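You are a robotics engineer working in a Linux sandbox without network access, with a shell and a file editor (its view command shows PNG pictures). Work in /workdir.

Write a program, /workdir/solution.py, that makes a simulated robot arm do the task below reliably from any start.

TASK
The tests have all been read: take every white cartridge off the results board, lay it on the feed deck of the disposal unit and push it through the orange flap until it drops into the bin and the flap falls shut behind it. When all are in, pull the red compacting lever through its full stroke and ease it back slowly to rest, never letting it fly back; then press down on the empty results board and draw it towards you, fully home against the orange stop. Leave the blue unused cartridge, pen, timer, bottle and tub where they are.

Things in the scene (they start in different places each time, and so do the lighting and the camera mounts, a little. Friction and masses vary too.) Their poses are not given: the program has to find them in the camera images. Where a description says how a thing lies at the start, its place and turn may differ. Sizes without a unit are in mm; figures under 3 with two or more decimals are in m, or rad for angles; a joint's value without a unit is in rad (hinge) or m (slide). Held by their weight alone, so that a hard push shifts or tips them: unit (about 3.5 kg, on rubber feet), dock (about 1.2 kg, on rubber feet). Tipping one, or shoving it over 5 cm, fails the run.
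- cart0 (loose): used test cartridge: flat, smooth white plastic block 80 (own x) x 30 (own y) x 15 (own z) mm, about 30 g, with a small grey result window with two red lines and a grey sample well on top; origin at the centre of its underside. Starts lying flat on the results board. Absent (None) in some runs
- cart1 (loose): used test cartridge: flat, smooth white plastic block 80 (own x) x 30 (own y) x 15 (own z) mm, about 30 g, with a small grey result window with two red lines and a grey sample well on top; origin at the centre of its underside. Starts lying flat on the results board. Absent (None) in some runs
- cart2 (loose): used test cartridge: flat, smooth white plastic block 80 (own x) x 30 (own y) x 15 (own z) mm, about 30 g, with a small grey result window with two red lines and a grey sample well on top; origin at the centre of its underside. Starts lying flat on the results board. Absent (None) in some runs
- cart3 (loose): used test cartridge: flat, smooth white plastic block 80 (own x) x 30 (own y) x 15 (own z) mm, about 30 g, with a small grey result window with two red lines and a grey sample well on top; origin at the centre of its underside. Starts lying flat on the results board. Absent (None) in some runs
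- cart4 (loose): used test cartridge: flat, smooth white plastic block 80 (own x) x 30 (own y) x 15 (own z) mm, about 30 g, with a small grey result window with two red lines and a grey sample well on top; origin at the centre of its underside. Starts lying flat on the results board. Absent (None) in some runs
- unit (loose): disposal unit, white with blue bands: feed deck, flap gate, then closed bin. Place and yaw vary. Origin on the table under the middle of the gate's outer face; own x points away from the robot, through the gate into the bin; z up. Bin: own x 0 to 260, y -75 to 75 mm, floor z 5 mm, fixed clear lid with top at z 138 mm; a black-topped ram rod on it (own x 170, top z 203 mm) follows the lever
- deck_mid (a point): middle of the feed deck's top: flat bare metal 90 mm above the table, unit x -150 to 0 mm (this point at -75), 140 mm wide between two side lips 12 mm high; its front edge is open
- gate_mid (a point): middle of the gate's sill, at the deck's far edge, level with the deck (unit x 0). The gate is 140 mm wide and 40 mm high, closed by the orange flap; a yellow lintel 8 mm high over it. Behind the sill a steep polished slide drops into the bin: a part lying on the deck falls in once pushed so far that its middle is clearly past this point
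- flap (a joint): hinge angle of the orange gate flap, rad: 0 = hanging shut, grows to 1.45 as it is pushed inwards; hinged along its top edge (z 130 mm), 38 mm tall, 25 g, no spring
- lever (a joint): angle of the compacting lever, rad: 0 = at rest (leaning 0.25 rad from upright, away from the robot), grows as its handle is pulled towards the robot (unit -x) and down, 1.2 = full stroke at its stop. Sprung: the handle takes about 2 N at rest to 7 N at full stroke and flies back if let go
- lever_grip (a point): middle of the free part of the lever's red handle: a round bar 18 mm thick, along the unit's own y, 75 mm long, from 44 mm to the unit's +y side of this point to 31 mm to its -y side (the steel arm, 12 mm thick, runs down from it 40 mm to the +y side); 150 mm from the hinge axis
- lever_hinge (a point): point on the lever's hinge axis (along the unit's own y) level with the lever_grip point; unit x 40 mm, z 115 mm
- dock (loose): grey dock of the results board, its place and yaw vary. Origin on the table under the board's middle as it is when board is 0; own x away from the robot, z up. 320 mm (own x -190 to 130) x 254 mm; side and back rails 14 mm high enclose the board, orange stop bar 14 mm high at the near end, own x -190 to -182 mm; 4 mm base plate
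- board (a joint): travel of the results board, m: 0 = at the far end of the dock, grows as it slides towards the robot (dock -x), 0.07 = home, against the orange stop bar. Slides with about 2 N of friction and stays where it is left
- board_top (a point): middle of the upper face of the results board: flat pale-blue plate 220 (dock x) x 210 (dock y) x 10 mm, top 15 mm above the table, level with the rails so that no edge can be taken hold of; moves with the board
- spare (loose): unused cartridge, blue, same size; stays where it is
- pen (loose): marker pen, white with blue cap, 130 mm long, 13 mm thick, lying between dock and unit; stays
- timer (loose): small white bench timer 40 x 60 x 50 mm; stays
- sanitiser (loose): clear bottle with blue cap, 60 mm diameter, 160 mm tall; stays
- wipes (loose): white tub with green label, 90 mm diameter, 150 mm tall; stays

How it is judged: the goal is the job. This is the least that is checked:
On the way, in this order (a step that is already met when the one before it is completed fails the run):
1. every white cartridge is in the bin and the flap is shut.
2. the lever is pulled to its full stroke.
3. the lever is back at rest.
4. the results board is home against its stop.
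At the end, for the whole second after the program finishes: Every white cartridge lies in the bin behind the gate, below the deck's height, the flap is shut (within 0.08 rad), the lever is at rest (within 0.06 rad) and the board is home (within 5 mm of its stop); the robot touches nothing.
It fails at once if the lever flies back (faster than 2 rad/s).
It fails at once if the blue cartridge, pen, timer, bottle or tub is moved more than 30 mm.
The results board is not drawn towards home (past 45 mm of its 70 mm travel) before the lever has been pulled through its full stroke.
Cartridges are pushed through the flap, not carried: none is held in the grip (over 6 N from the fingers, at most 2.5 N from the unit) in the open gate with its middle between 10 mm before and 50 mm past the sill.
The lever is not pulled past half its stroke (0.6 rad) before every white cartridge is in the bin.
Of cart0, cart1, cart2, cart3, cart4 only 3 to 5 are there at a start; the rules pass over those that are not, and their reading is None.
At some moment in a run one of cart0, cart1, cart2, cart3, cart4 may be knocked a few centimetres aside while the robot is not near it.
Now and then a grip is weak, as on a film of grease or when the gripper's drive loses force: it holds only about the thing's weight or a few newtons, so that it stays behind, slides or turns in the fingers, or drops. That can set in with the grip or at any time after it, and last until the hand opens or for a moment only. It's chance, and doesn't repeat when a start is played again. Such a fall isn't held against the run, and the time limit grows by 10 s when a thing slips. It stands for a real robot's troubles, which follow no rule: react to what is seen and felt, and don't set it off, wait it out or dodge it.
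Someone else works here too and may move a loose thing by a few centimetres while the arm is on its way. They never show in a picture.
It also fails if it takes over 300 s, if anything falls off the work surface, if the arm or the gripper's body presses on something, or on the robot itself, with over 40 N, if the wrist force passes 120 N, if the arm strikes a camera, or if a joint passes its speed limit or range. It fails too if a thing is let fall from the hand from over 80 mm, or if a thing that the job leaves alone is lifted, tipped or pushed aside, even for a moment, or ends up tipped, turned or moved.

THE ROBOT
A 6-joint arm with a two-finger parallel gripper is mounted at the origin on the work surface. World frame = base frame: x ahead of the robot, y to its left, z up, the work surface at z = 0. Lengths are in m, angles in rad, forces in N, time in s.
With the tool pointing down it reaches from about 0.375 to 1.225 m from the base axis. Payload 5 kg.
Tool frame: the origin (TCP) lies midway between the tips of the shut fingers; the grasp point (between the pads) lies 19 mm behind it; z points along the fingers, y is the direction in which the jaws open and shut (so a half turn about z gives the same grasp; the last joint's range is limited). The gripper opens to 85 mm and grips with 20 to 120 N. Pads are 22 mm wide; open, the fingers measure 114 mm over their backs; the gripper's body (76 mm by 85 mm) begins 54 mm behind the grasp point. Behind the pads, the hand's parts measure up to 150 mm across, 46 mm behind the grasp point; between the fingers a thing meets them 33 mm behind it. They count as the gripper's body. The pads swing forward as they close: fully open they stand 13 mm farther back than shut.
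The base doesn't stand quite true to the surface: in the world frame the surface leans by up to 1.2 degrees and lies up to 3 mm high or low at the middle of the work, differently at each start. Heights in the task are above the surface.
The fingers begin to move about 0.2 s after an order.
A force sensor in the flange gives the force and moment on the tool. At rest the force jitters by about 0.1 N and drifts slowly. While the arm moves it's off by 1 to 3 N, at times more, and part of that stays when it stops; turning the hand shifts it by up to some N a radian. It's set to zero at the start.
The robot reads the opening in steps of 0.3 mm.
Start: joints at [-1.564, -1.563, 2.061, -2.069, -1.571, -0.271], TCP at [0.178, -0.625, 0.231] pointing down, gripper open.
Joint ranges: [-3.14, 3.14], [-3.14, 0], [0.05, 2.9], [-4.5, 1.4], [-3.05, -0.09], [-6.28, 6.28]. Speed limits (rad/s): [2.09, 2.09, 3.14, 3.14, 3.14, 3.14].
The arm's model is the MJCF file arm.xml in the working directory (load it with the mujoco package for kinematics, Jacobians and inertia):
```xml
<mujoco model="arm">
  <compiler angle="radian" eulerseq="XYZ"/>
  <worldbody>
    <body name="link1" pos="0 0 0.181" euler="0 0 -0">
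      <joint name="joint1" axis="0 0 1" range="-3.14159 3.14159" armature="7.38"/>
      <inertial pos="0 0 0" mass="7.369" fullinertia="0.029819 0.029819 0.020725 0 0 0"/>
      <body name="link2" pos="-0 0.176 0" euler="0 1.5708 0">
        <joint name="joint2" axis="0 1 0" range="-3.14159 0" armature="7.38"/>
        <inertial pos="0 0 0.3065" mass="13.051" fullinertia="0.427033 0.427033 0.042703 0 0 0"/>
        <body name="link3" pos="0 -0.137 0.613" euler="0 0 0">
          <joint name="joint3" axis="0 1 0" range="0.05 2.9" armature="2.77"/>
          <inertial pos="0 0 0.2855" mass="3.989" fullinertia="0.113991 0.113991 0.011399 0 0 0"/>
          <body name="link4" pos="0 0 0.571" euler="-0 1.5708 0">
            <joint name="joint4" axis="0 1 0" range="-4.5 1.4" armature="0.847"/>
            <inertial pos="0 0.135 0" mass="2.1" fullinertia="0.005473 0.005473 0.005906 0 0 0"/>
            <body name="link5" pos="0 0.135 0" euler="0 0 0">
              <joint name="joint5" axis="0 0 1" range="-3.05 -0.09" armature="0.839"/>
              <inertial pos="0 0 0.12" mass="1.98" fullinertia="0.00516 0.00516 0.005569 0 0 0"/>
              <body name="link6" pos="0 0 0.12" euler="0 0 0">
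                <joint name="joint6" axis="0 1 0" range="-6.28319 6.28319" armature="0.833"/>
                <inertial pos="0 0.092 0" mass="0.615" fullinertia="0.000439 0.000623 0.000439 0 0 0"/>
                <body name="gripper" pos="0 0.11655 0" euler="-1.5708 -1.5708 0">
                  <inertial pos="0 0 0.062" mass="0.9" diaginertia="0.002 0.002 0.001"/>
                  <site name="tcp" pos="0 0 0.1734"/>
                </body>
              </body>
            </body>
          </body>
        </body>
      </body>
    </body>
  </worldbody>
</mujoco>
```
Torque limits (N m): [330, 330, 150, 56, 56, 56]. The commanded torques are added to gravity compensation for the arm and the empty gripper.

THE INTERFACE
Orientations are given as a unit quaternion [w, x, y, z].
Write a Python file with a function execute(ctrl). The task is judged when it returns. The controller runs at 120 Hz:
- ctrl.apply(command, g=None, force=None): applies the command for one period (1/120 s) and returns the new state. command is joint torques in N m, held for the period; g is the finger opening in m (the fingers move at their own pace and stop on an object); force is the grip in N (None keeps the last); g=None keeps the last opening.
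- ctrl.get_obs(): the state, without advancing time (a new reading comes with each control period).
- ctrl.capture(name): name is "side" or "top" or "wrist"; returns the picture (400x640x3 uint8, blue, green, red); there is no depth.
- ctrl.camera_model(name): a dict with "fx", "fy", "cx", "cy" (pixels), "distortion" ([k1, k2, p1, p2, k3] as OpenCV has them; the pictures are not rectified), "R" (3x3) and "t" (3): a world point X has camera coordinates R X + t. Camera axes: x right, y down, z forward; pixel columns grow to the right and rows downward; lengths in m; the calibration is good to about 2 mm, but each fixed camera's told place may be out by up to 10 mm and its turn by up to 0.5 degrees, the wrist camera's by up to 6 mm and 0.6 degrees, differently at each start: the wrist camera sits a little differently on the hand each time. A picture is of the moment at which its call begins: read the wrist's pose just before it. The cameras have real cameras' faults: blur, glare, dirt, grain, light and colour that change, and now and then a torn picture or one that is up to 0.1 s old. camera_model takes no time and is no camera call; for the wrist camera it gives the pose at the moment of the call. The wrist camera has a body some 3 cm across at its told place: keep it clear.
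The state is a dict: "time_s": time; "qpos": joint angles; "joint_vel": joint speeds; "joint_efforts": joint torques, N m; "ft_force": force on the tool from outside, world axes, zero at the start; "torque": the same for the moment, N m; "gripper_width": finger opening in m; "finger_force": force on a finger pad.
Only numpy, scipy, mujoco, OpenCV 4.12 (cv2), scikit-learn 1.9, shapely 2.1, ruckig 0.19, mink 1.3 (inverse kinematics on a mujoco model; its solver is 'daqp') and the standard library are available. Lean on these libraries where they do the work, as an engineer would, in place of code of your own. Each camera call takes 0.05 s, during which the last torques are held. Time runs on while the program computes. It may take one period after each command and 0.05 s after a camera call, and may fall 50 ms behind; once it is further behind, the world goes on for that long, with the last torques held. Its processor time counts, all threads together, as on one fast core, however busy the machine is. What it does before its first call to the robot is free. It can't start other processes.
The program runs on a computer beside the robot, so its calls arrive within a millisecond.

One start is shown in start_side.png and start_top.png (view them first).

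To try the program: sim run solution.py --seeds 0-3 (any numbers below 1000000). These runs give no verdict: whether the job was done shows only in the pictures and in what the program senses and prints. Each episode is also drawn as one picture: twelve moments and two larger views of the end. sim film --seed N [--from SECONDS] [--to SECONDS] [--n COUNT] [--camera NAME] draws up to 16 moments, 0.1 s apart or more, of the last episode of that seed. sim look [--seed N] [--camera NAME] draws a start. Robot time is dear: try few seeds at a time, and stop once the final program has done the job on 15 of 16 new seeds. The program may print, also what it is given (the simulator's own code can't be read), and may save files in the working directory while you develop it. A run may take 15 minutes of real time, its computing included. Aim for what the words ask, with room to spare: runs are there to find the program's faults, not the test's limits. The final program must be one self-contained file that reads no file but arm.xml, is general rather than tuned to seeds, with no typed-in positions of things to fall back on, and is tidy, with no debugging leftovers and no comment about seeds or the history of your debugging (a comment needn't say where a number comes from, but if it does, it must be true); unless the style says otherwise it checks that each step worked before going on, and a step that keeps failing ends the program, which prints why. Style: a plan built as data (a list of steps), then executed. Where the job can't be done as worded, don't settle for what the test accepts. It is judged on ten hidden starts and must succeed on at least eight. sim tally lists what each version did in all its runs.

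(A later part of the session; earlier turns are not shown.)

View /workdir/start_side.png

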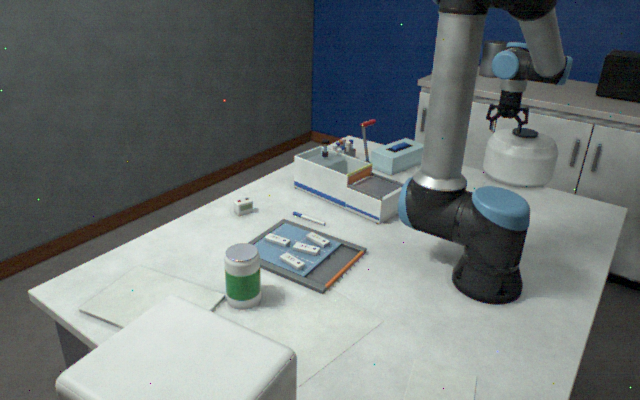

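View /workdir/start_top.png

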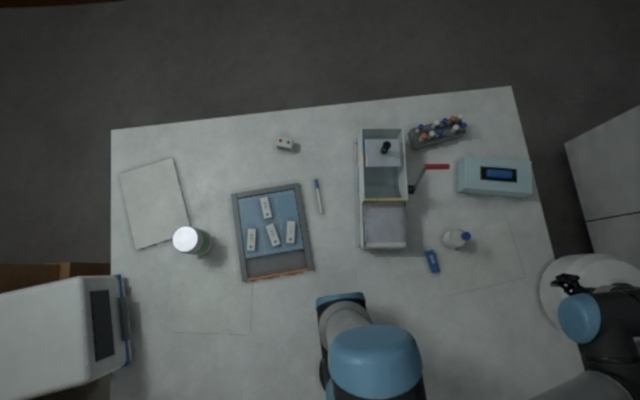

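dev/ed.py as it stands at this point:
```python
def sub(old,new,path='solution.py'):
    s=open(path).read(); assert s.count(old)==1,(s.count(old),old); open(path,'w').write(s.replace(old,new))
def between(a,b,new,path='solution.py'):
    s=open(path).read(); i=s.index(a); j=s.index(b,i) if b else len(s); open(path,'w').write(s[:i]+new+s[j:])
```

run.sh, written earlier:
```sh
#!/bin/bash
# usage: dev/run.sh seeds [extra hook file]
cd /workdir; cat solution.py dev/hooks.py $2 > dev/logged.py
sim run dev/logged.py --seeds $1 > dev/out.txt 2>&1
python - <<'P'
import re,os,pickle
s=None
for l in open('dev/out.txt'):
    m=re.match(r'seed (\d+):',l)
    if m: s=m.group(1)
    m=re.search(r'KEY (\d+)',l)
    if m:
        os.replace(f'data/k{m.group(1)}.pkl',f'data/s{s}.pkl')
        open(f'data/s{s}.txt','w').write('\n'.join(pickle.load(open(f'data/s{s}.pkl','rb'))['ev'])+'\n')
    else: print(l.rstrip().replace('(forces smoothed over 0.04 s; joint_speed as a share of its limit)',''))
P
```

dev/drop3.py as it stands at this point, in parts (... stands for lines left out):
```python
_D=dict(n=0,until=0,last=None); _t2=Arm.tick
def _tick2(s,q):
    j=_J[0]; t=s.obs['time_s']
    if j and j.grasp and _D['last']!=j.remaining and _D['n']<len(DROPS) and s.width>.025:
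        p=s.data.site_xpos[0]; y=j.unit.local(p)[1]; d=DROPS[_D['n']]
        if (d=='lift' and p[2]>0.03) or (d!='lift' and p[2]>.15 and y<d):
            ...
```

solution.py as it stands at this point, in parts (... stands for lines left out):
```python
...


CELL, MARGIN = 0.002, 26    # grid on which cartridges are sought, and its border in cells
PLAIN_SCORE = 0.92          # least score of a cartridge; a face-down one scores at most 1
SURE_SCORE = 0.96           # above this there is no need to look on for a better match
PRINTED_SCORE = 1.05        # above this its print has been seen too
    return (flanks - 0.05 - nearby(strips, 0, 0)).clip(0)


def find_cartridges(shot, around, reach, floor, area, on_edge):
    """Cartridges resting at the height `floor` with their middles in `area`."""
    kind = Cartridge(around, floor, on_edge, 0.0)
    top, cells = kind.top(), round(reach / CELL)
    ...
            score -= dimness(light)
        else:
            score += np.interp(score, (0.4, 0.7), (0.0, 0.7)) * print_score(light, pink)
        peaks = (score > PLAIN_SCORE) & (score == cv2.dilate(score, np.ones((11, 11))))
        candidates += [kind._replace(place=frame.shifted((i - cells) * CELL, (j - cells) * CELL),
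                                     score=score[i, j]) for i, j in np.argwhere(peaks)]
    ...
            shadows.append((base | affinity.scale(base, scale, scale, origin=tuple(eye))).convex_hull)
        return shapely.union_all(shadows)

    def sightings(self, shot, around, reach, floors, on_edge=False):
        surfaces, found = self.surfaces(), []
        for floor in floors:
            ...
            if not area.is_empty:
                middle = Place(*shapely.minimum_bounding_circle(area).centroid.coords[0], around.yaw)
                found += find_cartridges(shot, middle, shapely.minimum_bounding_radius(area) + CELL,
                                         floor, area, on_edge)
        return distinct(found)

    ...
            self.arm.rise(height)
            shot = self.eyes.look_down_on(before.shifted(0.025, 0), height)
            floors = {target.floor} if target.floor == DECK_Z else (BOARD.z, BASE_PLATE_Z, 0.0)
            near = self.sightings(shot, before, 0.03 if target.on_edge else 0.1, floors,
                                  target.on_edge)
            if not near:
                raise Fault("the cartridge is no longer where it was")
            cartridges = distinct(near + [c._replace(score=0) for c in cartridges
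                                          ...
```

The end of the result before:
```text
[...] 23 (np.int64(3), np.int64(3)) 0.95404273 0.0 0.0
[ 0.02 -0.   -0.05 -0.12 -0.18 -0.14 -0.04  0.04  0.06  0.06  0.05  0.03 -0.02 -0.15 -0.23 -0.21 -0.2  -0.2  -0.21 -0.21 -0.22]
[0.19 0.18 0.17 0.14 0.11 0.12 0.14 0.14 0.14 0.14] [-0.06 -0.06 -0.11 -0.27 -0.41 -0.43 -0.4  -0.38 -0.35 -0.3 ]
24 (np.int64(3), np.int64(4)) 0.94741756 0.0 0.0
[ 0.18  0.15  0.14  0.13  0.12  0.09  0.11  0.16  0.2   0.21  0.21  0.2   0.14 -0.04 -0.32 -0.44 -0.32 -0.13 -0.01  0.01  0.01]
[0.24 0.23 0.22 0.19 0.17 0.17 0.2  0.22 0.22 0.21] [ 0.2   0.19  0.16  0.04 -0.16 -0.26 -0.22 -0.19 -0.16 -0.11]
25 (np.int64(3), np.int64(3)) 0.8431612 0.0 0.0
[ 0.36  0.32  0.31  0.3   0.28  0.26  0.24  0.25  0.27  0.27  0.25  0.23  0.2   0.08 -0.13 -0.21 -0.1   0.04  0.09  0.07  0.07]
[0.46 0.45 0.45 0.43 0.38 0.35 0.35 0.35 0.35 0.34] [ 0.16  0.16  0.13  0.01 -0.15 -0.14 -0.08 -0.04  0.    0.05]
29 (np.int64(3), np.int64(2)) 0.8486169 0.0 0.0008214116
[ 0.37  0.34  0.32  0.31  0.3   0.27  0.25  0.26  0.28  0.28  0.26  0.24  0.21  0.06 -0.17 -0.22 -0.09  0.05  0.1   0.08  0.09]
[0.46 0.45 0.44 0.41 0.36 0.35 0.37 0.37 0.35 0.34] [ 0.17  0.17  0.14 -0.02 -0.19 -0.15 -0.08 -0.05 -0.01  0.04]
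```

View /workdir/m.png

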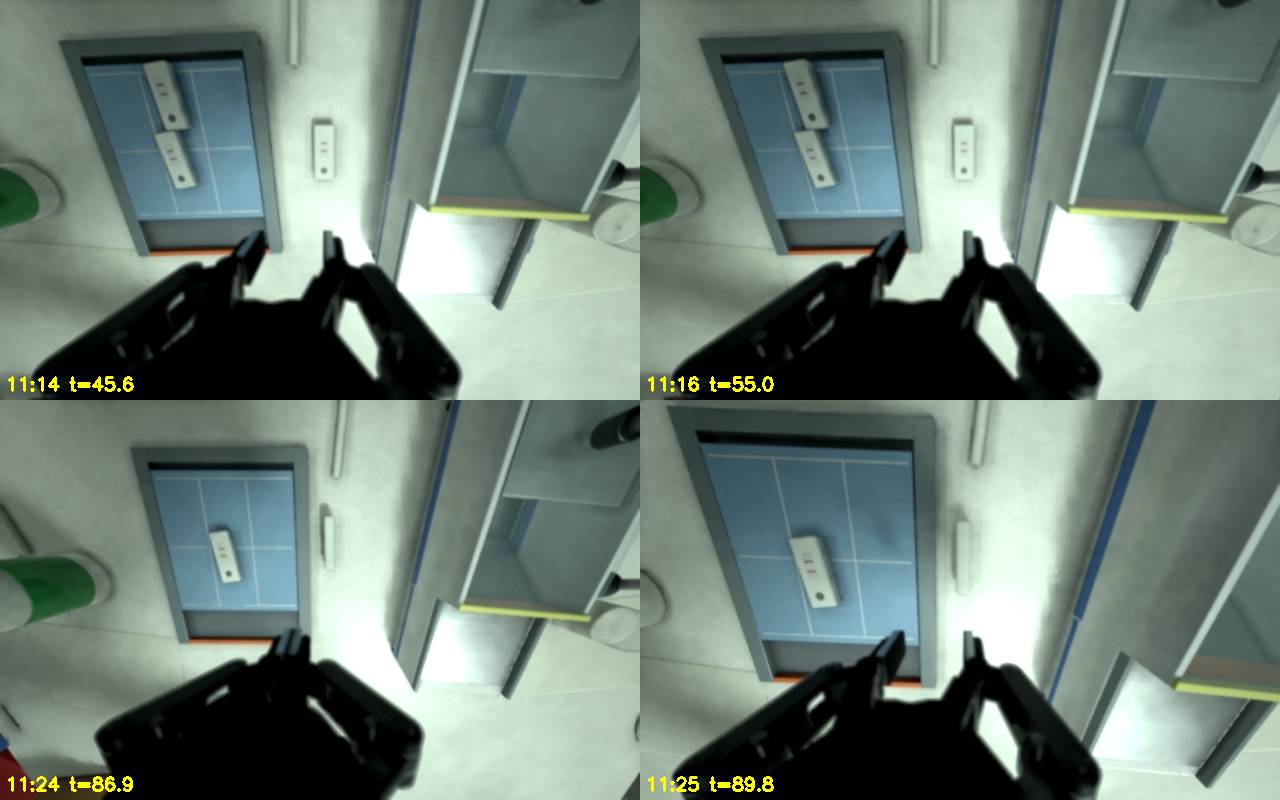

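```bash
cd /workdir; cat > dev/e16.py <<'E'
from ed import *
sub('floor, area, on_edge):\n    """Cartridges resting','floor, area, on_edge, least_score):\n    """Cartridges resting')
sub('(score > PLAIN_SCORE) &','(score > least_score) &')
sub('floors, on_edge=False):','floors, on_edge=False, least_score=PLAIN_SCORE):')
sub('floor, area, on_edge)\n','floor, area, on_edge, least_score)\n')
between('''            near = self.sightings(shot, before, 0.03''','''            if not near''','''            near = [] if target.on_edge else self.sightings(shot, before, 0.1, floors)
            if target.score < PRINTED_SCORE:
                near = distinct(near + self.sightings(shot, before, 0.02, floors, target.on_edge,
                                                      FAINT_SCORE))
''')
sub('''PLAIN_SCORE = 0.92''','''FAINT_SCORE = 0.75          # enough to confirm an unprinted face where it is known to be
PLAIN_SCORE = 0.92''')
E
python dev/e16.py; sed -i 's/^DROPS=.*/DROPS=[-9,0.29]/; s/_D=dict(n=0/_D=dict(n=1/; s/if j and j.grasp and/if j and j.grasp and j.remaining==2 and/' dev/drop3.py; time dev/run.sh 11 dev/drop3.py | grep -v -E "done: (lay|push|find|cal|count|feel|note)";  grep -H -A2 -E "best_drag|True" data/s11.txt  | cut -c1-200
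```

```bash
cd /workdir; awk 'length>100{print FILENAME":"NR": "length}' solution.py; sed -n '1,125p;255,500p' solution.py
```

```bash
cd /workdir; sed -n '605,1180p' solution.py
```

```text
seed 11: ran (113.07 s, 0.55 s of it while the program computed)
  peaks : {'wrist_N': 5.57, 'joint_speed': 0.5}; upsets: ['cart4 knocked at 25.6 s']
  printed:
    39.3 failed: pick cartridge 1: the cartridge slipped from the fingers
    47.4 done: pick cartridge 1
    66.5 done: pick cartridge 2
    67.1 INJECT drop 0.29
    67.7 failed: lay cartridge 2 on the deck: the cartridge slipped from the fingers
    76.6 done: pick cartridge 2
    94.8 done: pick cartridge 3
    111.5 done: confirm that all are in the bin
    111.5 the job is done
seed 11 drawn, picture: /workdir/pics/film_27_11.png
1 run

real	5m18.905s
user	0m0.489s
sys	0m0.080s
```

```text
solution.py:410: 101
solution.py:682: 102
solution.py:787: 101
solution.py:796: 102
solution.py:808: 101
solution.py:1175: 101
solution.py:1229: 103
"""Bin the used cartridges, work the compacting lever, draw the results board home.

The job is a list of steps (see the end of the file). Each step checks its own result and raises
Fault if it did not work; the runner then tries again, and gives up on a step that keeps failing.
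Poses are in the table frame (z = 0 on the work surface), which is measured at the start.
"""
import time
from collections import Counter
from itertools import product
from typing import Callable, NamedTuple

import cv2
import mink
import mujoco
import numpy as np
import ruckig
import shapely
from scipy.optimize import least_squares
from scipy.spatial.transform import Rotation
from shapely import affinity

DT = 1 / 120
UP = np.array([0.0, 0.0, 1.0])


class Fault(Exception):
    """A step did not have the effect it should have."""


# ---------------------------------------------------------------- geometry

class Place(NamedTuple):
    """Position and heading of a thing on the table."""
    x: float
    y: float
    yaw: float

    def at(self, x, y, z=0.0):
        """Table coordinates of points given in the thing's own frame."""
        c, s = np.cos(self.yaw), np.sin(self.yaw)
        return np.stack(np.broadcast_arrays(self.x + c * x - s * y, self.y + s * x + c * y, z), -1)

    def local(self, point):
        """Own x and y of a point given in table coordinates."""
        c, s = np.cos(self.yaw), np.sin(self.yaw)
        dx, dy = point[0] - self.x, point[1] - self.y
        return np.array([c * dx + s * dy, c * dy - s * dx])

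    def shifted(self, x, y, turn=0.0):
        return Place(*self.at(x, y)[:2], self.yaw + turn)

    def box(self, x0, x1, y0, y1):
        corners = self.at(np.array([x0, x1, x1, x0]), np.array([y0, y0, y1, y1]))
        return shapely.Polygon(corners[:, :2])


class Mark(NamedTuple):
    """A level, coloured rectangle on a thing: its middle and its size along own x and y."""
    colour: str
    x: float
    y: float
    z: float
    length: float
    width: float


def wrap(angle, period=2 * np.pi):
    return (angle + period / 2) % period - period / 2


def transform(position, rotation):
    pose = np.eye(4)
    pose[:3, :3], pose[:3, 3] = rotation, position
    return pose


def offset_pose(v):
    """Pose from a shift and a rotation vector."""
    return transform(v[:3], Rotation.from_rotvec(v[3:]).as_matrix())


def hand(yaw, tilt=0.0, towards=0.0):
    """Hand pointing down with its camera on the side `yaw`, the tips swung by `tilt` `towards`."""
    swing = Rotation.from_rotvec(tilt * np.array([np.sin(towards), -np.cos(towards), 0.0]))
    return (swing * Rotation.from_euler("xz", [np.pi, yaw])).as_matrix()


CART_LENGTH, CART_WIDTH, CART_HEIGHT = 0.080, 0.030, 0.015
BOARD = Mark("pale blue", 0.0, 0.0, 0.015, 0.220, 0.210)
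STOP = Mark("orange", -0.179, 0.0, 0.014, 0.020, 0.214)     # widened: the board's start varies
LINTEL = Mark("yellow", 0.003, 0.0, 0.138, 0.008, 0.150)
HANDLE = Mark("red", 0.077, -0.133, 0.260, 0.018, 0.075)
DECK_Z, DECK_LENGTH, DECK_HALF_WIDTH, LIP_Z = 0.090, 0.150, 0.070, 0.102
BIN_LENGTH, UNIT_HALF_WIDTH = 0.260, 0.076
FLAP_HINGE_Z, FLAP_HEIGHT = 0.130, 0.038
HINGE_X, HINGE_Z, LEVER_RADIUS, LEVER_LEAN, LEVER_STROKE = 0.040, 0.115, 0.150, 0.25, 1.2
BOARD_TRAVEL, BASE_PLATE_Z = 0.070, 0.004
TUB_RADIUS, TUB_HEIGHT, TUB_LABEL_Z = 0.045, 0.150, 0.040
TIMER_HEIGHT, PEN_HEIGHT = 0.050, 0.015

PAD_HALF_WIDTH = 0.011
HANDLE_DEPTH = 0.023    # of the lever's handle behind the fingertips
TIP_GAP = 0.0035        # fingertips above the surface while gripping or pushing a cartridge
CARRY_Z = 0.165         # fingertip height between board and deck
VIEW_Z = 0.200          # fingertip height for looking at the dock
LEVER_VIEW_Z = 0.305    # fingertip height for looking at the handle
DECK_VIEW_X = -0.055    # from over this unit x the camera sees the deck and the flap's face
CLEAR_Z = 0.330         # fingertip height that clears everything on the table
LEAST_RADIUS = 0.32     # of the hand from the base axis for looks and for strays
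CRASH_FORCE = 30.0
CLEAR_OF_HAND = (640, 232)      # columns and rows of the wrist picture above the fingertips
LAY_X = -0.060          # unit x at which a cartridge's middle is laid
LANES = (0.025, -0.025, 0.0)    # cartridges are spread over the gate so that they do not pile up


# ---------------------------------------------------------------- arm

class Arm:
    """Computed-torque control along Cartesian paths, guarded by the force sensor."""
    BANDWIDTH = 25.0

    def __init__(self, ctrl):
        self.model = mujoco.MjModel.from_xml_path("arm.xml")
        self.model.opt.gravity[:] = 0
        self.data = mujoco.MjData(self.model)

    def settle_fingers(self):
        self.wait(0.25)
        for _ in range(20):
            before = self.width
            self.wait(0.1)
            if abs(self.width - before) < 0.0005:
                break


# ---------------------------------------------------------------- vision

class Shot:
    """A picture as white-balanced colour channels, with the camera's pose in the table frame."""

    def __init__(self, image, intrinsics, pose, keep_still):
        self.intrinsics, self.pose, self.keep_still = intrinsics, pose, keep_still
        self.projection = intrinsics @ np.linalg.inv(pose)[:3]
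        image = cv2.GaussianBlur(image.astype(np.float32), (0, 0), 0.6)
        pixels = image[::4, ::4].reshape(-1, 3)
        brightness = pixels.sum(1)
        low, high = np.percentile(brightness, [65, 92])
        white = np.median(pixels[(brightness >= low) & (brightness <= high)], 0) + 1
        image /= white
        b, g, r = cv2.split(np.log(image + 0.06))
        self.channels = {"light": r, "pink": r - g, "blue": b - r,
                         "pale blue": image[..., 0] - image[..., 2],
                         "green": g - np.maximum(r, b), "orange": np.minimum(r - g, 2 * (g - b)),
                         "yellow": g - b - np.abs(r - g), "red": r - g - np.abs(g - b)}

    def pixels(self, points):
        projected = points @ self.projection[:, :3].T + self.projection[:, 3]
        return projected[..., :2] / projected[..., 2:]

    def shows(self, points):
        """Which points lie in the part of a wrist picture that the hand does not cover."""
        pixels = self.pixels(points)
        return np.all((pixels > 0) & (pixels < CLEAR_OF_HAND), -1)

    def sample(self, colour, points):
        """Channel values at a two-dimensional array of points."""
        self.keep_still()
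        return cv2.remap(self.channels[colour], self.pixels(points).astype(np.float32), None,
                         cv2.INTER_LINEAR, borderMode=cv2.BORDER_REPLICATE)

    def plan_view(self, colour, place, z, cells, cell):
        """The level z round a place, `cells` to each side: rows along its x, columns along y."""
        self.keep_still()
        middle = place.at(0, 0)
        grid = np.column_stack([place.at(0, cell) - middle, place.at(cell, 0) - middle,
                                place.at(-cells * cell, -cells * cell, z)])
        return cv2.warpPerspective(
            self.channels[colour], self.projection @ np.vstack([grid, UP]), (2 * cells + 1,) * 2,
            flags=cv2.INTER_LINEAR | cv2.WARP_INVERSE_MAP, borderMode=cv2.BORDER_REPLICATE)


def ring_mean(view, outer, inner):
    """Mean over a box round each cell, leaving out an inner box if that has any size."""
    total = cv2.boxFilter(view, -1, outer.tolist(), normalize=False)
    if inner.min() <= 0:
        return total / outer.prod()
    core = cv2.boxFilter(view, -1, inner.tolist(), normalize=False)
    return (total - core) / (outer.prod() - inner.prod())


def search(shot, marks, around, reach, swing, cell, name):
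    """The place within `reach` and `swing` of `around` at which all the marks stand out best."""
    margin, cells = round(0.14 / cell), round(reach / cell)
    best_score, best = 0.0, None
    for turn in np.linspace(-swing, swing, 2 * round(swing / 0.05) + 1):
        frame, score = around.shifted(0, 0, turn), 1.0
        for mark in marks:
            view = shot.plan_view(mark.colour, frame.shifted(mark.x, mark.y), mark.z,
                                  cells + margin, cell).clip(-0.05, 0.6)
            size = np.array([2 * round(side / cell / 2) + 1 for side in (mark.width, mark.length)])
            band = 2 * round(0.012 / cell)
            contrast = ring_mean(view, size, size - band) - ring_mean(view, size + band, size)
            score = score * contrast[margin:-margin, margin:-margin].clip(0)
        i, j = np.unravel_index(score.argmax(), score.shape)
        if score[i, j] > best_score:
            best_score, best = score[i, j], frame.shifted((i - cells) * cell, (j - cells) * cell)
    if best_score < 0.025 ** len(marks):
        raise Fault(f"the {name} is not to be seen")
    return best


def outline(shot, mark, place, reach):
    """Points on the edges of a mark, and the outward normal (own frame) of each."""
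    across = np.arange(-reach, reach + 1e-6, 0.0005)
    points, normals = [], []
    for nx, ny in ((1, 0), (-1, 0), (0, 1), (0, -1)):
        half, span = (mark.length / 2, mark.width / 2) if nx else (mark.width / 2, mark.length / 2)
        along = np.linspace(-1, 1, max(5, round(span / 0.003)))[:, None]
        along *= max(span - 0.008, 0.3 * span)
        grid = place.at(mark.x + nx * (half + across) + abs(ny) * along,
                        mark.y + ny * (half + across) + abs(nx) * along, mark.z)
        values = cv2.GaussianBlur(shot.sample(mark.colour, grid), (0, 0), 2, sigmaY=0.8,
                                  borderType=cv2.BORDER_REPLICATE)
        points.append(grid[np.arange(len(grid)), np.gradient(values, axis=1).argmin(1)])
        normals += [(nx, ny)] * len(grid)
    return np.vstack(points), np.array(normals)


def edge_errors(points, normals, middle, size):
    return (middle.local(points.T).T * normals).sum(1) - np.abs(normals) @ size / 2


def refine(shot, mark, place, reaches=(0.012, 0.005)):
    """Fits a mark to its edges. Returns the thing's place and the mark with its size as seen."""
    for reach in reaches:
        edges = outline(shot, mark, place, reach)
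        fit = least_squares(lambda v, *seen: edge_errors(*seen, Place(*v[:3]), v[3:]),
                            [*place.shifted(mark.x, mark.y), mark.length, mark.width],
                            args=edges, loss="soft_l1", f_scale=0.0005, max_nfev=20).x
        place = Place(*fit[:3]).shifted(-mark.x, -mark.y)
        mark = mark._replace(length=fit[3], width=fit[4])
    return place, mark


class Cartridge(NamedTuple):
    place: Place
    floor: float    # height of what it lies on
    on_edge: bool   # standing on a narrow side, as it may after a fall
    score: float

    def top(self):
        width, height = (CART_HEIGHT, CART_WIDTH) if self.on_edge else (CART_WIDTH, CART_HEIGHT)
        return Mark("light", 0, 0, self.floor + height, CART_LENGTH, width)

    def footprint(self):
        half = self.top().width / 2
        return self.place.box(-CART_LENGTH / 2, CART_LENGTH / 2, -half, half)

    def in_view(self, shot):
        rim = shapely.get_coordinates(self.footprint().buffer(0.005, join_style="mitre"))
        return shot.shows(np.insert(rim, 2, self.top().z, axis=1)).all()


CELL, MARGIN = 0.002, 26    # grid on which cartridges are sought, and its border in cells
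FAINT_SCORE = 0.75          # enough to confirm an unprinted face where it is known to be
PLAIN_SCORE = 0.92          # least score of a cartridge; a face-down one scores at most 1
SURE_SCORE = 0.96           # above this there is no need to look on for a better match
PRINTED_SCORE = 1.05        # above this its print has been seen too


def nearby(values, i, j):
    """For each cell inside the border, the value i rows and j columns away."""
    return values[MARGIN + i:i - MARGIN, MARGIN + j:j - MARGIN]


def outline_score(light, half):
    """Up to 1 for each cell: the fit of a plain, sharp-edged block, `half` cells to each side."""
    along, across = np.gradient(light)
    sides, ends = np.abs(cv2.blur(across, (1, 9))), np.abs(cv2.blur(along, (half // 2 + 1, 1)))
    slope = cv2.blur(np.hypot(along, across), (1, 9))
    rough = np.mean([nearby(slope, i, (half - 4) * s) for i, s in product((-12, 0, 12), (-1, 1))], 0)
    edges = [np.maximum(nearby(sides, i, (half - 1) * s), nearby(sides, i, half * s))
             for i, s in product((-14, 0, 14), (-1, 1))]
    edges += [np.maximum(nearby(ends, 20 * s, j), nearby(ends, 21 * s, j))
              for j, s in product((1 - half // 2, half // 2 - 1), (-1, 1))]
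    return np.tanh(np.array(edges) / (rough + 0.008) - 0.5).mean(0)


def print_score(light, pink):
    """Up to 1 for each cell: a dark sample well towards one end and red lines towards the other."""
    spots, patches = cv2.blur(light, (3, 3)), cv2.blur(pink - 0.5 * light, (3, 7))
    ring = ((4, 0), (-4, 0), (0, 4), (0, -4), (3, 3), (3, -3), (-3, 3), (-3, -3))
    scores = []
    for s in (-1, 1):
        well = (np.min([nearby(light, i - 13 * s, j) for i, j in ring], 0)
                - nearby(spots, -13 * s, 0))
        beside = (nearby(patches, 4 * s, 5) + nearby(patches, 4 * s, -5)) / 2
        beyond = (nearby(patches, -5 * s, 0) + nearby(patches, 14 * s, 0)) / 2
        lines = nearby(patches, 4 * s, 0) - np.maximum(beside, beyond)
        scores.append(np.minimum((well - 0.05) / 0.12, (lines - 0.012) / 0.025))
    return np.maximum(*scores).clip(0, 1)


def body_penalty(light, blue, half):
    """For each cell, how far the unprinted part of a cartridge there is from an even white."""
    points = [*product((-17, -8, 0, 8, 17), (3 - half, half - 3)), (-18, 0), (18, 0)]
    light, blue = (np.array([nearby(view, i, j) for i, j in points])
                   for view in (cv2.blur(light, (1, 3)), cv2.blur(blue, (3, 3))))
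    return (2 * (light.std(0) - 0.14).clip(0) + 5 * (blue.std(0) - 0.04).clip(0)
            + 2 * (np.abs(blue.mean(0) + 0.04) - 0.15).clip(0))


def dimness(light):
    """For each cell, how far a narrow block there is from being brighter than both its flanks."""
    strips = cv2.blur(light, (3, 31))
    flanks = np.maximum(nearby(strips, 0, -6), nearby(strips, 0, 6))
    return (flanks - 0.05 - nearby(strips, 0, 0)).clip(0)


def find_cartridges(shot, around, reach, floor, area, on_edge, least_score):
    """Cartridges resting at the height `floor` with their middles in `area`."""
    kind = Cartridge(around, floor, on_edge, 0.0)
    top, cells = kind.top(), round(reach / CELL)
    half = round(top.width / 2 / CELL + 0.1)
    candidates = []
    for turn in np.linspace(-np.pi / 2, np.pi / 2, 45, endpoint=False):
        frame = around.shifted(0, 0, turn)
        light, pink, blue = (shot.plan_view(colour, frame, top.z, cells + MARGIN, CELL)
                             for colour in ("light", "pink", "blue"))
        score = outline_score(light, half) - body_penalty(light, blue, half)
        if on_edge:
            score -= dimness(light)
        else:
            score += np.interp(score, (0.4, 0.7), (0.0, 0.7)) * print_score(light, pink)
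        peaks = (score > least_score) & (score == cv2.dilate(score, np.ones((11, 11))))
        candidates += [kind._replace(place=frame.shifted((i - cells) * CELL, (j - cells) * CELL),
                                     score=score[i, j]) for i, j in np.argwhere(peaks)]
    found = []
    for cartridge in distinct(c for c in candidates
                              if c.in_view(shot) and shapely.contains_xy(area, *c.place[:2])):
        place, seen = refine(shot, top, cartridge.place, (0.004,))
        sound = abs(seen.width - top.width) < 0.003 and abs(place.yaw - cartridge.place.yaw) < 0.07
        found.append(cartridge._replace(place=place) if sound else cartridge)
    return found


def distinct(cartridges):
    """Keeps the clearest of overlapping sightings."""
    kept = []
    for cartridge in sorted(cartridges, key=lambda c: -c.score):
        core = cartridge.footprint().buffer(-0.006)
        if not any(core.intersects(other.footprint()) for other in kept):
            kept.append(cartridge)
    return kept


def table_grid(place, z):
    return place.at(*np.mgrid[-0.4:0.4:0.003, -0.4:0.4:0.003], z)


def find_tub(shot, around):
    """Outline of the tub, if seen: it stands just behind the nearest point of its green label."""
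    grid = table_grid(around, TUB_LABEL_Z)
    green = np.uint8((shot.sample("green", grid) > 0.13) & shot.shows(grid))
    count, blobs = cv2.connectedComponents(cv2.morphologyEx(green, cv2.MORPH_OPEN, np.ones((5, 5))))
    if count == 1:
        return None
    rays = grid[blobs == 1 + np.bincount(blobs.ravel())[1:].argmax(), :2] - shot.pose[:2, 3]
    direction = rays.mean(0) / np.linalg.norm(rays.mean(0))
    middle = shot.pose[:2, 3] + direction * ((rays @ direction).min() + TUB_RADIUS)
    return shapely.Point(middle).buffer(TUB_RADIUS + 0.005)
```

```text
            heights = [(to_table[2] @ [*point, 1] - z) / 0.0002 for point, z in self.touches]
            return np.concatenate([edges, heights, v[:11] / spread])

        fit = least_squares(residuals, np.zeros(14), x_scale=0.005, ftol=1e-5, max_nfev=60).x
        self.mount, self.arm.table = unpack(fit)
        return max(np.percentile(np.abs(errors), 65) for errors in view_errors(fit))


# ---------------------------------------------------------------- grasp planning

class Grasp(NamedTuple):
    place: Place    # of the hand
    offset: float   # of the hand from the cartridge's middle, along the hand's x
    opening: float
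    fits: bool
    merit: float


def hand_parts(place, opening, tilt):
    """Outlines of the hand's parts and their heights above the tips; tilt leans it camera-wards."""
    half, c, s = opening / 2, np.cos(tilt), np.sin(tilt)
    boxes = [(-0.011, 0.011, half, half + 0.010, 0.0),              # pads
             (-0.011, 0.011, -half - 0.010, -half, 0.0),
             (-0.014, 0.014, -half - 0.016, half + 0.016, 0.018),   # fingers
             (-0.020, 0.020, -half - 0.035, half + 0.035, 0.038),
             (-0.020, 0.020, -0.070, 0.070, 0.060),                 # knuckles
             (-0.038, 0.038, -0.043, 0.043, 0.070),                 # body
             (0.058, 0.098, -0.046, -0.006, 0.118)]                 # camera
    return [(place.box(x0 * c + z * s, x1 * c + z * s, y0, y1),
             z * c - (x1 - PAD_HALF_WIDTH) * s) for x0, x1, y0, y1, z in boxes]


def clearance(place, opening, tip_z, obstacles, tilt=0.0):
    """Least distance from the hand to obstacles, given as (outline, height of the top)."""
    return min((part.distance(shape) for part, z in hand_parts(place, opening, tilt)
                for shape, top in obstacles if top > tip_z + z), default=1.0)


def best_grasp(cartridge, obstacles):
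    """The grasp across a cartridge that has room for the hand and is nearest its middle."""
    grasps = []
    ahead = wrap(cartridge.place.yaw, np.pi)
    for yaw, offset, opening in product((ahead, wrap(ahead + np.pi)),
                                        (0.0, 0.012, -0.012, 0.024, -0.024), (0.048, 0.039)):
        place = cartridge.place._replace(yaw=yaw).shifted(offset, 0)
        room = min(clearance(place, opening, cartridge.floor + TIP_GAP, obstacles),
                   (opening - CART_WIDTH) / 2, 0.006)
        merit = room - 0.08 * abs(offset) - 0.0005 * abs(yaw)
        grasps.append(Grasp(place, offset, opening, room > 0.002, merit))
    return max(grasps, key=lambda grasp: (grasp.fits, grasp.merit))


def best_drag(cartridge, obstacles, support, keep_still):
    """The shortest slide into the open; sideways, so that it falls flat, for one on edge.

    Returns the place and tilt of the hand that presses on it, and the cartridge as it will lie.
    """
    walls = shapely.union_all([shape for shape, z in obstacles if z > cartridge.floor + 0.002])

    def merit(goal):
        keep_still()
        return best_grasp(goal, obstacles).merit

    def moved(distance, heading):
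        place = cartridge.place.shifted(distance * np.cos(heading), distance * np.sin(heading))
        return cartridge._replace(place=place, on_edge=False)

    def is_open(goal):
        swept = (cartridge.footprint() | goal.footprint()).convex_hull.buffer(-0.003)
        scraped = (swept & walls).area - (cartridge.footprint() & walls).area
        return (scraped <= 0 and support.contains(goal.footprint().buffer(-0.01))
                and merit(goal) > 0.004)

    if cartridge.on_edge:   # flat fingertips would hold it upright; their edge lets it roll
        goals = sorted((moved(0.03, s * np.pi / 2) for s in (-1, 1)), key=merit, reverse=True)
        postures = [(0.4, np.pi / 2), (0.4, -np.pi / 2)]
    else:
        slides = product((0.02, 0.035, 0.05, 0.07, 0.1, 0.14, 0.19, 0.25), np.arange(32) * np.pi / 16)
        goals = filter(is_open, (moved(*slide) for slide in slides))
        postures = list(product((0.0, 0.4), (0, np.pi / 2, -np.pi / 2, np.pi)))
    top = cartridge.top()
    for goal in goals:
        for tilt, turn in postures:
            yaw = wrap(wrap(cartridge.place.yaw, np.pi) + turn)
            offset = top.width / 2 - 0.0075 - PAD_HALF_WIDTH * np.cos(tilt) if tilt else 0.0
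            ends = [c.place._replace(yaw=yaw).shifted(offset, 0) for c in (cartridge, goal)]
            if all(clearance(end, 0.0, top.z, obstacles, tilt) > 0.001 for end in ends):
                return ends[0], tilt, goal
    raise Fault("a cartridge lies where the hand cannot get at it")


# ---------------------------------------------------------------- the actions

class Job:
    """What is known of the scene, and the actions that the plan is made of."""

    def __init__(self, ctrl):
        self.arm = Arm(ctrl)
        self.eyes = Eyes(self.arm)
        self.board = self.unit = None
        self.board_travel = 0.0
        self.turned_view = None  # a picture that also shows what lies beyond the dock's ends
        self.flap_shut = 0.0    # what flap_angle reads for the shut flap
        self.bystanders = []    # obstacles that must be left alone
        self.remaining = 0      # cartridges not yet in the bin
        self.grasp = None       # while a cartridge is in the hand
        self.lost_at = None     # where the hand was when one slipped from it
        self.lever = None       # the lever's angle while the hand is on it
        self.grip_y = self.unloaded = self.give = None

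    # -- looking

    def see_board(self, shot):
        rough = search(shot, [BOARD], self.board, 0.08, 0.3, 0.0025, "board")
        self.board, seen = refine(shot, BOARD, rough, (0.007, 0.004))
        if max(abs(seen.length - BOARD.length), abs(seen.width - BOARD.width)) > 0.016:
            raise Fault("the board is not seen whole")
        return seen

    def see_unit(self, shot):
        rough = search(shot, [LINTEL], self.unit, 0.07, 0.3, 0.002, "lintel")
        self.unit, seen = refine(shot, LINTEL, rough)
        if abs(seen.width - LINTEL.width) > 0.012:
            raise Fault("the lintel is not seen whole")

    def view_gate(self, x, **options):
        """A picture from above the unit's point (x, 0), wherever the unit now stands."""
        for _ in range(3):
            before = self.unit
            over = self.eyes.under(before.shifted(x, 0), CARRY_Z)
            if self.arm.travel(over, before.yaw, **options):
                return None
            shot = self.eyes.look()
            self.see_unit(shot)
            if np.linalg.norm(before.local(self.unit)) < 0.008:
                return shot
        raise Fault("the unit's place does not settle")

    def view_dock(self):
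        for _ in range(3):
            before = self.board
            shot = self.eyes.look_down_on(before.shifted(-0.015, 0), VIEW_Z)
            self.see_board(shot)
            if np.linalg.norm(before.local(self.board)) < 0.015:
                return shot
        raise Fault("the dock's place does not settle")

    def flap_angle(self, shot):
        """From the flap's lower edge, in a picture taken from above the deck."""
        heights = np.arange(DECK_Z - 0.015, FLAP_HINGE_Z - 0.005, 0.001)
        grid = self.unit.at(0, np.linspace(-0.06, 0.06, 25)[:, None], heights)
        orange = np.median(shot.sample("orange", grid), 0)
        if orange.max() < 0.08:
            return np.inf
        edge = heights[np.argmax(orange > (orange.max() + orange[0]) / 2)]
        slope = -self.unit.local(shot.pose[:3, 3])[0] / (shot.pose[2, 3] - edge)
        return (edge - FLAP_HINGE_Z + FLAP_HEIGHT) * slope / FLAP_HEIGHT

    def flap_is_shut(self, shot):
        return self.flap_angle(shot) < self.flap_shut + 0.05

    def board_gap(self, shot):
        """From the board's near edge to the stop's inner edge."""
        seen = self.see_board(shot)
        x = np.arange(-0.2, -0.1, 0.0005)
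        grid = self.board.at(x, np.linspace(-0.08, 0.08, 33)[:, None], STOP.z)
        pink = shot.sample("pink", grid).mean(0)
        peak = pink.argmax()
        if pink[peak] - np.median(pink) < 0.06:
            raise Fault("the orange stop is not to be seen")
        return -seen.length / 2 - x[peak + np.gradient(pink)[peak:peak + 20].argmin()]

    def dock_area(self):
        return self.board.shifted(self.board_travel, 0).box(-0.190, 0.130, -0.127, 0.127)

    def unit_area(self, x0=-DECK_LENGTH, x1=BIN_LENGTH):
        return self.unit.box(x0, x1, -UNIT_HALF_WIDTH, UNIT_HALF_WIDTH)

    def surfaces(self):
        """Where a cartridge can lie, by height."""
        dock = self.dock_area()
        gap = self.board.box(self.board_travel - 0.182, -BOARD.length / 2, -0.107, 0.107)
        table = dock.buffer(0.5) - dock - self.unit_area() - shapely.Point(0, 0).buffer(LEAST_RADIUS)
        return {BOARD.z: dock - gap, BASE_PLATE_Z: gap, DECK_Z: self.unit_area(x1=0), 0.0: table}

    def hidden_by_unit(self, shot, z):
        """The part of the level z that the unit covers in a picture."""
        *eye, height = shot.pose[:3, 3]
        shadows = []
        for base, top in ((self.unit_area(x1=0), LIP_Z), (self.unit_area(x0=0), LINTEL.z)):
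            scale = (height - z) / (height - top)
            shadows.append((base | affinity.scale(base, scale, scale, origin=tuple(eye))).convex_hull)
        return shapely.union_all(shadows)

    def sightings(self, shot, around, reach, floors, on_edge=False, least_score=PLAIN_SCORE):
        surfaces, found = self.surfaces(), []
        for floor in floors:
            area = surfaces[floor] & shapely.Point(around[:2]).buffer(reach)
            if floor < DECK_Z:
                area -= self.hidden_by_unit(shot, floor + CART_HEIGHT)
            if on_edge:
                area -= shapely.union_all([shape for shape, _ in self.bystanders]).buffer(0.008)
            if not area.is_empty:
                middle = Place(*shapely.minimum_bounding_circle(area).centroid.coords[0], around.yaw)
                found += find_cartridges(shot, middle, shapely.minimum_bounding_radius(area) + CELL,
                                         floor, area, on_edge, least_score)
        return distinct(found)

    def near_dock(self, shot):
        """The cartridges on the board, and those beside it whose print leaves no doubt."""
        found = self.sightings(shot, self.board, 0.24, (BOARD.z, BASE_PLATE_Z, 0.0))
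        return [c for c in found if c.floor == BOARD.z or c.score > PRINTED_SCORE]

    def on_deck(self, shot):
        return self.sightings(shot, self.unit.shifted(-DECK_LENGTH / 2, 0), 0.09, (DECK_Z,))

    def find_remaining(self):
        """The cartridges on the dock and, if some are missing, those that lie round about."""
        shot = self.view_dock()
        found = self.sightings(shot, self.board, 0.17, (BOARD.z,))
        if len(found) < self.remaining:
            found = distinct(found + self.sightings(shot, self.board, 0.24, (BASE_PLATE_Z, 0.0)))
        spots = [self.board.shifted(-0.12, 0.05), self.board.shifted(0.14, 0.0),
                 self.board.shifted(0.02, -0.15), self.unit.shifted(-0.07, 0.13),
                 self.unit.shifted(-0.08, 0.0), self.board.shifted(0.0, 0.03)]
        if self.lost_at is not None:
            spots.append(Place(*self.lost_at[:2], self.unit.yaw))
            spots.sort(key=lambda spot: np.linalg.norm(spot.local(self.lost_at)))
        for spot in spots:
            if sum(c.score > SURE_SCORE for c in found) >= self.remaining:
                break
            shot = self.eyes.look_down_on(spot, VIEW_Z)
            found = distinct(found + self.sightings(shot, spot, 0.2, self.surfaces()))
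            if sum(c.score > SURE_SCORE for c in found) < self.remaining:
                standing = self.sightings(shot, spot, 0.13, self.surfaces(), on_edge=True)
                found = distinct(found + standing)
        return [c for rank, c in enumerate(found)
                if rank < self.remaining or c.score > PRINTED_SCORE]

    def obstacles(self, cartridges, target):
        unit = self.unit
        return self.bystanders + [
            (self.unit_area(), DECK_Z),
            (unit.box(-DECK_LENGTH, 0, DECK_HALF_WIDTH, UNIT_HALF_WIDTH), LIP_Z),
            (unit.box(-DECK_LENGTH, 0, -UNIT_HALF_WIDTH, -DECK_HALF_WIDTH), LIP_Z),
            (self.unit_area(x0=0), LINTEL.z),
            (unit.box(0.025, 0.090, -0.180, -0.090), 0.270),     # lever
            (self.surfaces()[BOARD.z], BOARD.z)
        ] + [(c.footprint(), c.top().z) for c in cartridges if c is not target]

    # -- touching

    def lower(self, position, leeway=0.0):
        """Comes down on a position from above. Landing up to `leeway` early is accepted."""
        arm = self.arm
        if (arm.move(position + 0.025 * UP, speed=0.12, until=arm.feels(UP, 8))
                or arm.move(position, speed=0.04, until=arm.feels(UP, 6))):
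            height = arm.pose()[0][2]
            arm.rise(height + 0.003)
            if height > position[2] + leeway:
                raise Fault("the fingers landed on something")

    def touch(self, place, z, tilt=0.0, doubt=0.009):
        """Sets the shut fingertips down on a surface that should be at the height z."""
        arm = self.arm
        arm.set_fingers(0.0, 40)
        arm.travel(place.at(0, 0, CARRY_Z), place.yaw)
        if tilt:
            arm.move(place.at(0, 0, CARRY_Z), hand(place.yaw, -tilt, place.yaw))
        arm.settle_fingers()
        self.lower(place.at(0, 0, z + doubt))
        arm.wait(0.2)
        self.unloaded = arm.force
        if not arm.move(place.at(0, 0, z - doubt), speed=0.008, until=arm.feels(UP, 3.5)):
            raise Fault("no surface was felt")

    def slide(self, shift, press, speed=0.025, until=None):
        """Draws the fingertips along while pressing on what they have touched."""
        arm = self.arm
        (start, rotation), sink = arm.pose(), 0.0

        def path(s):
            nonlocal sink
            lack = press - (arm.force - self.unloaded)[2]
            sink = np.clip(sink + 0.0005 * DT * lack, -0.005, 0.005)
            return start + s * shift - sink * UP, rotation

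        length = max(np.linalg.norm(shift), 0.002)
        return arm.follow(path, speed / length, 0.05 / length, until)

    def lift_off(self):
        self.arm.rise(self.arm.pose()[0][2] + 0.005, speed=0.03)
        self.arm.rise(CARRY_Z)

    # -- setting up

    def find_things(self):
        shot = self.eyes.look("top")
        in_reach = Place(0.7, 0.0, 0.0)
        self.board = search(shot, [BOARD, STOP], in_reach, 0.5, 1.0, 0.005, "dock")
        self.unit = search(shot, [LINTEL, HANDLE], in_reach, 0.5, 1.0, 0.005, "unit")
        self.arm.rise(CLEAR_Z)
        self.arm.travel(self.board.at(0, 0, CLEAR_Z), self.board.yaw + 1.0)

    def calibrate_camera(self):
        """Seeing the board with the hand turned several ways reveals the camera's mount."""
        self.eyes.views.clear()
        shots = []
        for x, y, turn, z in ((0.05, 0.04, 1.6, 0.29), (0.0, -0.02, 1.2, VIEW_Z),
                              (0.0, 0.03, -1.6, VIEW_Z), (-0.04, 0.0, 0.0, 0.23)):
            shots.append(self.eyes.look_down_on(self.board.shifted(x, y, turn), z))
            seen = self.see_board(shots[-1])
            self.eyes.add_view(shots[-1], seen, self.board)
        if self.eyes.calibrate() > 0.0015:
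            raise Fault("the views of the board disagree")
        self.board_travel = BOARD_TRAVEL - self.board_gap(shots[-1])
        self.turned_view = shots[-2]

    def measure_height(self, place, z):
        self.touch(place, z)
        self.eyes.touches.append((self.arm.forward(self.arm.obs["qpos"])[:3, 3], z))
        self.arm.rise(CARRY_Z)
        self.eyes.calibrate()

    def count_and_feel_board(self):
        cartridges = self.near_dock(self.view_dock())
        self.remaining = max(len(cartridges), len(self.near_dock(self.turned_view)))
        if not 3 <= self.remaining <= 5:
            raise Fault(f"{self.remaining} cartridges are seen where there should be 3 to 5")
        taken = shapely.union_all([c.footprint() for c in cartridges])
        spots = [self.board.shifted(*xy) for xy in product(np.linspace(-0.08, 0.08, 9),
                                                           np.linspace(-0.055, 0.055, 9))]
        self.measure_height(max(spots, key=lambda s: taken.distance(shapely.Point(s[:2]))), BOARD.z)

    def see_bystanders(self):
        """Only those near enough to the dock to be in these pictures can be in the hand's way."""
        high = self.eyes.look_down_on(self.board.shifted(-0.01, 0), 0.40)
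        low = self.view_dock()
        area = self.unit.box(-0.2, 0.45, 0.09, 0.6) - self.dock_area().buffer(0.012)
        seen = [(find_tub(high, self.board), TUB_HEIGHT), (find_tub(low, self.board), TUB_HEIGHT),
                (find_pen(high, self.board, area), PEN_HEIGHT),
                (find_timer(high, self.board, area), TIMER_HEIGHT)]
        self.bystanders = [(shape, top) for shape, top in seen if shape]

    def feel_deck(self):
        self.view_gate(0.0)
        self.measure_height(self.unit.shifted(-DECK_LENGTH / 2, 0), DECK_Z)
        self.flap_shut = self.flap_angle(self.view_gate(DECK_VIEW_X))
        if abs(self.flap_shut) > 0.2:
            raise Fault("the shut flap is not to be seen")

    # -- cartridges

    def slipped(self):
        return self.arm.width < CART_WIDTH - 0.007

    def check_grip(self):
        if self.slipped():
            self.grasp, self.lost_at = None, self.arm.pose()[0]
            raise Fault("the cartridge slipped from the fingers")

    def choose(self, cartridges):
        """Strays come first, then whichever is easiest to grasp."""
        def urgency(cartridge):
            self.arm.keep_still()
            grasp = best_grasp(cartridge, self.obstacles(cartridges, cartridge))
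            return cartridge.floor != BOARD.z, grasp.merit

        return max(cartridges, key=urgency)

    def look_closely(self, target, cartridges):
        """Sees the target again from close by. Returns it and all cartridges as now known."""
        self.arm.set_fingers(0.048)
        for _ in range(3):
            before = target.place._replace(yaw=wrap(target.place.yaw, np.pi))
            in_the_open = all(top < 0.08 or shape.distance(shapely.Point(before[:2])) > 0.13
                              for shape, top in self.obstacles(cartridges, target))
            height = 0.10 if in_the_open else CARRY_Z
            self.arm.rise(height)
            shot = self.eyes.look_down_on(before.shifted(0.025, 0), height)
            floors = {target.floor} if target.floor == DECK_Z else (BOARD.z, BASE_PLATE_Z, 0.0)
            near = [] if target.on_edge else self.sightings(shot, before, 0.1, floors)
            if target.score < PRINTED_SCORE:
                near = distinct(near + self.sightings(shot, before, 0.02, floors, target.on_edge,
                                                      FAINT_SCORE))
            if not near:
                raise Fault("the cartridge is no longer where it was")
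            cartridges = distinct(near + [c._replace(score=0) for c in cartridges
                                          if c is not target])
            target = min(near, key=lambda c: np.linalg.norm(before.local(c.place)))
            if np.linalg.norm(before.local(target.place)) < 0.008:
                return target, cartridges
        raise Fault("the cartridge's place does not settle")

    def drag(self, cartridge, obstacles):
        """Slides a cartridge aside, or tips one on edge over. Returns how it should then lie."""
        start, tilt, goal = best_drag(cartridge, obstacles, self.surfaces()[cartridge.floor],
                                      self.arm.keep_still)
        self.arm.rise(CARRY_Z)
        self.touch(start, cartridge.top().z + PAD_HALF_WIDTH * np.sin(tilt), tilt, 0.014)
        self.slide(goal.place.at(0, 0) - cartridge.place.at(0, 0), 4.0)
        self.lift_off()
        return goal

    def pick(self):
        arm = self.arm
        if self.grasp:
            return
        cartridges = self.find_remaining()
        if not cartridges:
            raise Fault("no cartridge is to be seen")
        target = self.choose(cartridges)
        for _ in range(3):
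            target, cartridges = self.look_closely(target, cartridges)
            obstacles = self.obstacles(cartridges, target)
            grasp = best_grasp(target, obstacles)
            if grasp.fits and not target.on_edge:
                break
            cartridges.remove(target)
            target = self.drag(target, obstacles)
        else:
            raise Fault("there is no room for the fingers beside the cartridge")
        arm.set_fingers(grasp.opening)
        arm.travel(grasp.place.at(0, 0, arm.pose()[0][2]), grasp.place.yaw)
        self.lower(grasp.place.at(0, 0, target.floor + TIP_GAP), leeway=CART_HEIGHT)
        arm.set_fingers(0.0, 40)
        arm.settle_fingers()
        if abs(arm.width - CART_WIDTH) > 0.005:
            arm.set_fingers(grasp.opening)
            arm.settle_fingers()
            raise Fault("the fingers did not close on the cartridge")
        self.grasp = grasp
        arm.rise(CARRY_Z, speed=0.25, until=self.slipped)
        self.check_grip()

    def lay(self, lane):
        arm = self.arm
        self.view_gate(0.0, speed=0.22, until=self.slipped)
        self.check_grip()
        spot = self.unit.shifted(LAY_X + self.grasp.offset, lane)
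        arm.travel(spot.at(0, 0, DECK_Z + 0.035), spot.yaw, speed=0.15, until=self.slipped)
        self.check_grip()
        landed = arm.feels(UP, 10)
        arm.move(spot.at(0, 0, DECK_Z + TIP_GAP), speed=0.04,
                 until=lambda: landed() or self.slipped())
        self.check_grip()
        arm.set_fingers(0.044)
        arm.settle_fingers()
        self.grasp, self.lost_at = None, None
        arm.rise(DECK_Z + 0.04)

    def push(self):
        arm = self.arm
        seen = self.on_deck(self.view_gate(DECK_VIEW_X)) or self.on_deck(self.view_gate(-0.01))
        if not seen:
            raise Fault("the cartridge is not on the deck")
        least_score = PRINTED_SCORE if seen[0].score > PRINTED_SCORE else PLAIN_SCORE
        for end in (-0.026, -0.022, -0.018):
            unit = self.unit
            if seen:
                laid = Place(*unit.local(seen[0].place), wrap(seen[0].place.yaw - unit.yaw, np.pi))
            if abs(laid.yaw) > 0.3 or abs(laid.y) > 0.042:
                raise Fault("the cartridge does not lie square before the gate")
            x, y = laid.at(-CART_LENGTH / 2, 0)[:2] - [PAD_HALF_WIDTH + 0.010, 0]
            arm.set_fingers(0.008)
            arm.travel(unit.at(x, y, DECK_Z + 0.03), unit.yaw)
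            self.lower(unit.at(x, y, DECK_Z + TIP_GAP))
            back = unit.at(-1, 0) - unit.at(0, 0)
            arm.move(unit.at(end, y, DECK_Z + TIP_GAP), speed=0.07, until=arm.feels(back, 8))
            arm.move(arm.pose()[0] + 0.02 * back + 0.02 * UP)
            shot = self.view_gate(DECK_VIEW_X)
            seen = [c for c in self.on_deck(shot) if c.score > least_score]
            if self.flap_is_shut(shot) and not seen:
                self.remaining -= 1
                return
        raise Fault("the cartridge did not drop clear of the flap")

    def confirm_binned(self):
        self.remaining = max(self.remaining, len(self.near_dock(self.view_dock())))
        if self.remaining:
            raise Fault("a cartridge is still outside the bin")
        shot = self.view_gate(DECK_VIEW_X)
        if not self.flap_is_shut(shot) or any(c.score > PRINTED_SCORE for c in self.on_deck(shot)):
            raise Fault("the deck is not clear or the flap is not shut")

    # -- lever

    def see_handle(self):
        """Offset of the handle from its place at rest, in the unit's frame."""
        self.arm.rise(LEVER_VIEW_Z)
        over = self.unit.shifted(HANDLE.x, HANDLE.y - 0.02, -np.pi / 2)
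        shot = self.eyes.look_down_on(over, LEVER_VIEW_Z)
        rough = search(shot, [HANDLE], self.unit, 0.06, 0.0, 0.002, "handle")
        handle = refine(shot, HANDLE, rough)[0].at(HANDLE.x, HANDLE.y)
        return self.unit.local(handle) - [HANDLE.x, HANDLE.y]

    def hand_on_lever(self, angle):
        """The jaws lie across the handle and lean with it, so one finger is always behind it."""
        rotation = hand(self.unit.yaw - np.pi / 2, angle / 2, self.unit.yaw)
        lean = LEVER_LEAN - angle
        handle = self.unit.at(HINGE_X + LEVER_RADIUS * np.sin(lean), self.grip_y,
                              HINGE_Z + LEVER_RADIUS * np.cos(lean))
        return handle + rotation @ (self.give + HANDLE_DEPTH * UP), rotation

    def swing_lever(self, end, rate, resistance=None):
        """Leads the handle along its arc, yielding to loads along the fingers and along the bar.

        Returns True if it ended because the force against the motion grew by `resistance`.
        """
        arm, start = self.arm, self.lever

        def path(s):
            self.lever = start + s * (end - start)
            position, rotation = self.hand_on_lever(self.lever)
            load = (arm.force - self.unloaded) @ rotation * [1, 0, 1]
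            self.give = (self.give + 0.0006 * DT * (load - load.clip(-1, 1))).clip(-0.009, 0.009)
            return position, rotation

        until = None
        if resistance:
            arm.wait(0.2)
            against = self.hand_on_lever(start)[0] - self.hand_on_lever(end)[0]
            until = arm.feels(against / np.linalg.norm(against), resistance)
        span = max(abs(end - start), 1e-3)
        return arm.follow(path, rate / span, 1.5 / span, until)

    def grip_lever(self):
        arm = self.arm
        self.view_gate(0.0)
        arm.set_fingers(0.055)
        offset = self.see_handle()
        if np.abs(offset).max() > 0.007:
            raise Fault("the handle is not where the gate says it should be")
        self.grip_y, self.give = HANDLE.y + offset[1] - 0.008, np.zeros(3)
        angle = max(0.0, 0.01 - offset[0] / LEVER_RADIUS)
        position, rotation = self.hand_on_lever(angle)
        arm.move(position + 0.05 * UP, rotation)
        self.lower(position)
        arm.wait(0.3)
        self.unloaded, self.lever = arm.force, angle
        arm.set_fingers(0.0, 25)
        arm.settle_fingers()
        if abs(arm.width - HANDLE.length) > 0.005:
            raise Fault("the fingers did not close on the handle")

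    def pull_lever(self):
        self.swing_lever(LEVER_STROKE - 0.06, 0.4)
        if not self.swing_lever(LEVER_STROKE + 0.12, 0.04, resistance=6):
            raise Fault("the lever's stop was not felt")
        if self.lever < LEVER_STROKE - 0.02:
            raise Fault("the lever stuck short of its full stroke")
        self.arm.wait(0.2)

    def ease_lever(self):
        self.let_go_of_lever()
        if abs(self.see_handle()[0]) > 0.007:
            raise Fault("the lever is not at rest")
        self.withdraw()

    def let_go_of_lever(self):
        self.swing_lever(min(self.lever, 0.06), 0.35)
        self.swing_lever(0.0, 0.06)
        self.arm.set_fingers(0.055)
        self.arm.settle_fingers()
        self.lever = None

    # -- board

    def measure_gap(self):
        """Looks with the hand turned, so that the picture's long side lies along the dock."""
        return self.board_gap(self.eyes.look_down_on(self.board.shifted(-0.06, 0, -np.pi / 2), 0.22))

    def draw_board(self):
        self.view_dock()
        gap = self.measure_gap()
        for press in (9.0, 13.0):
```

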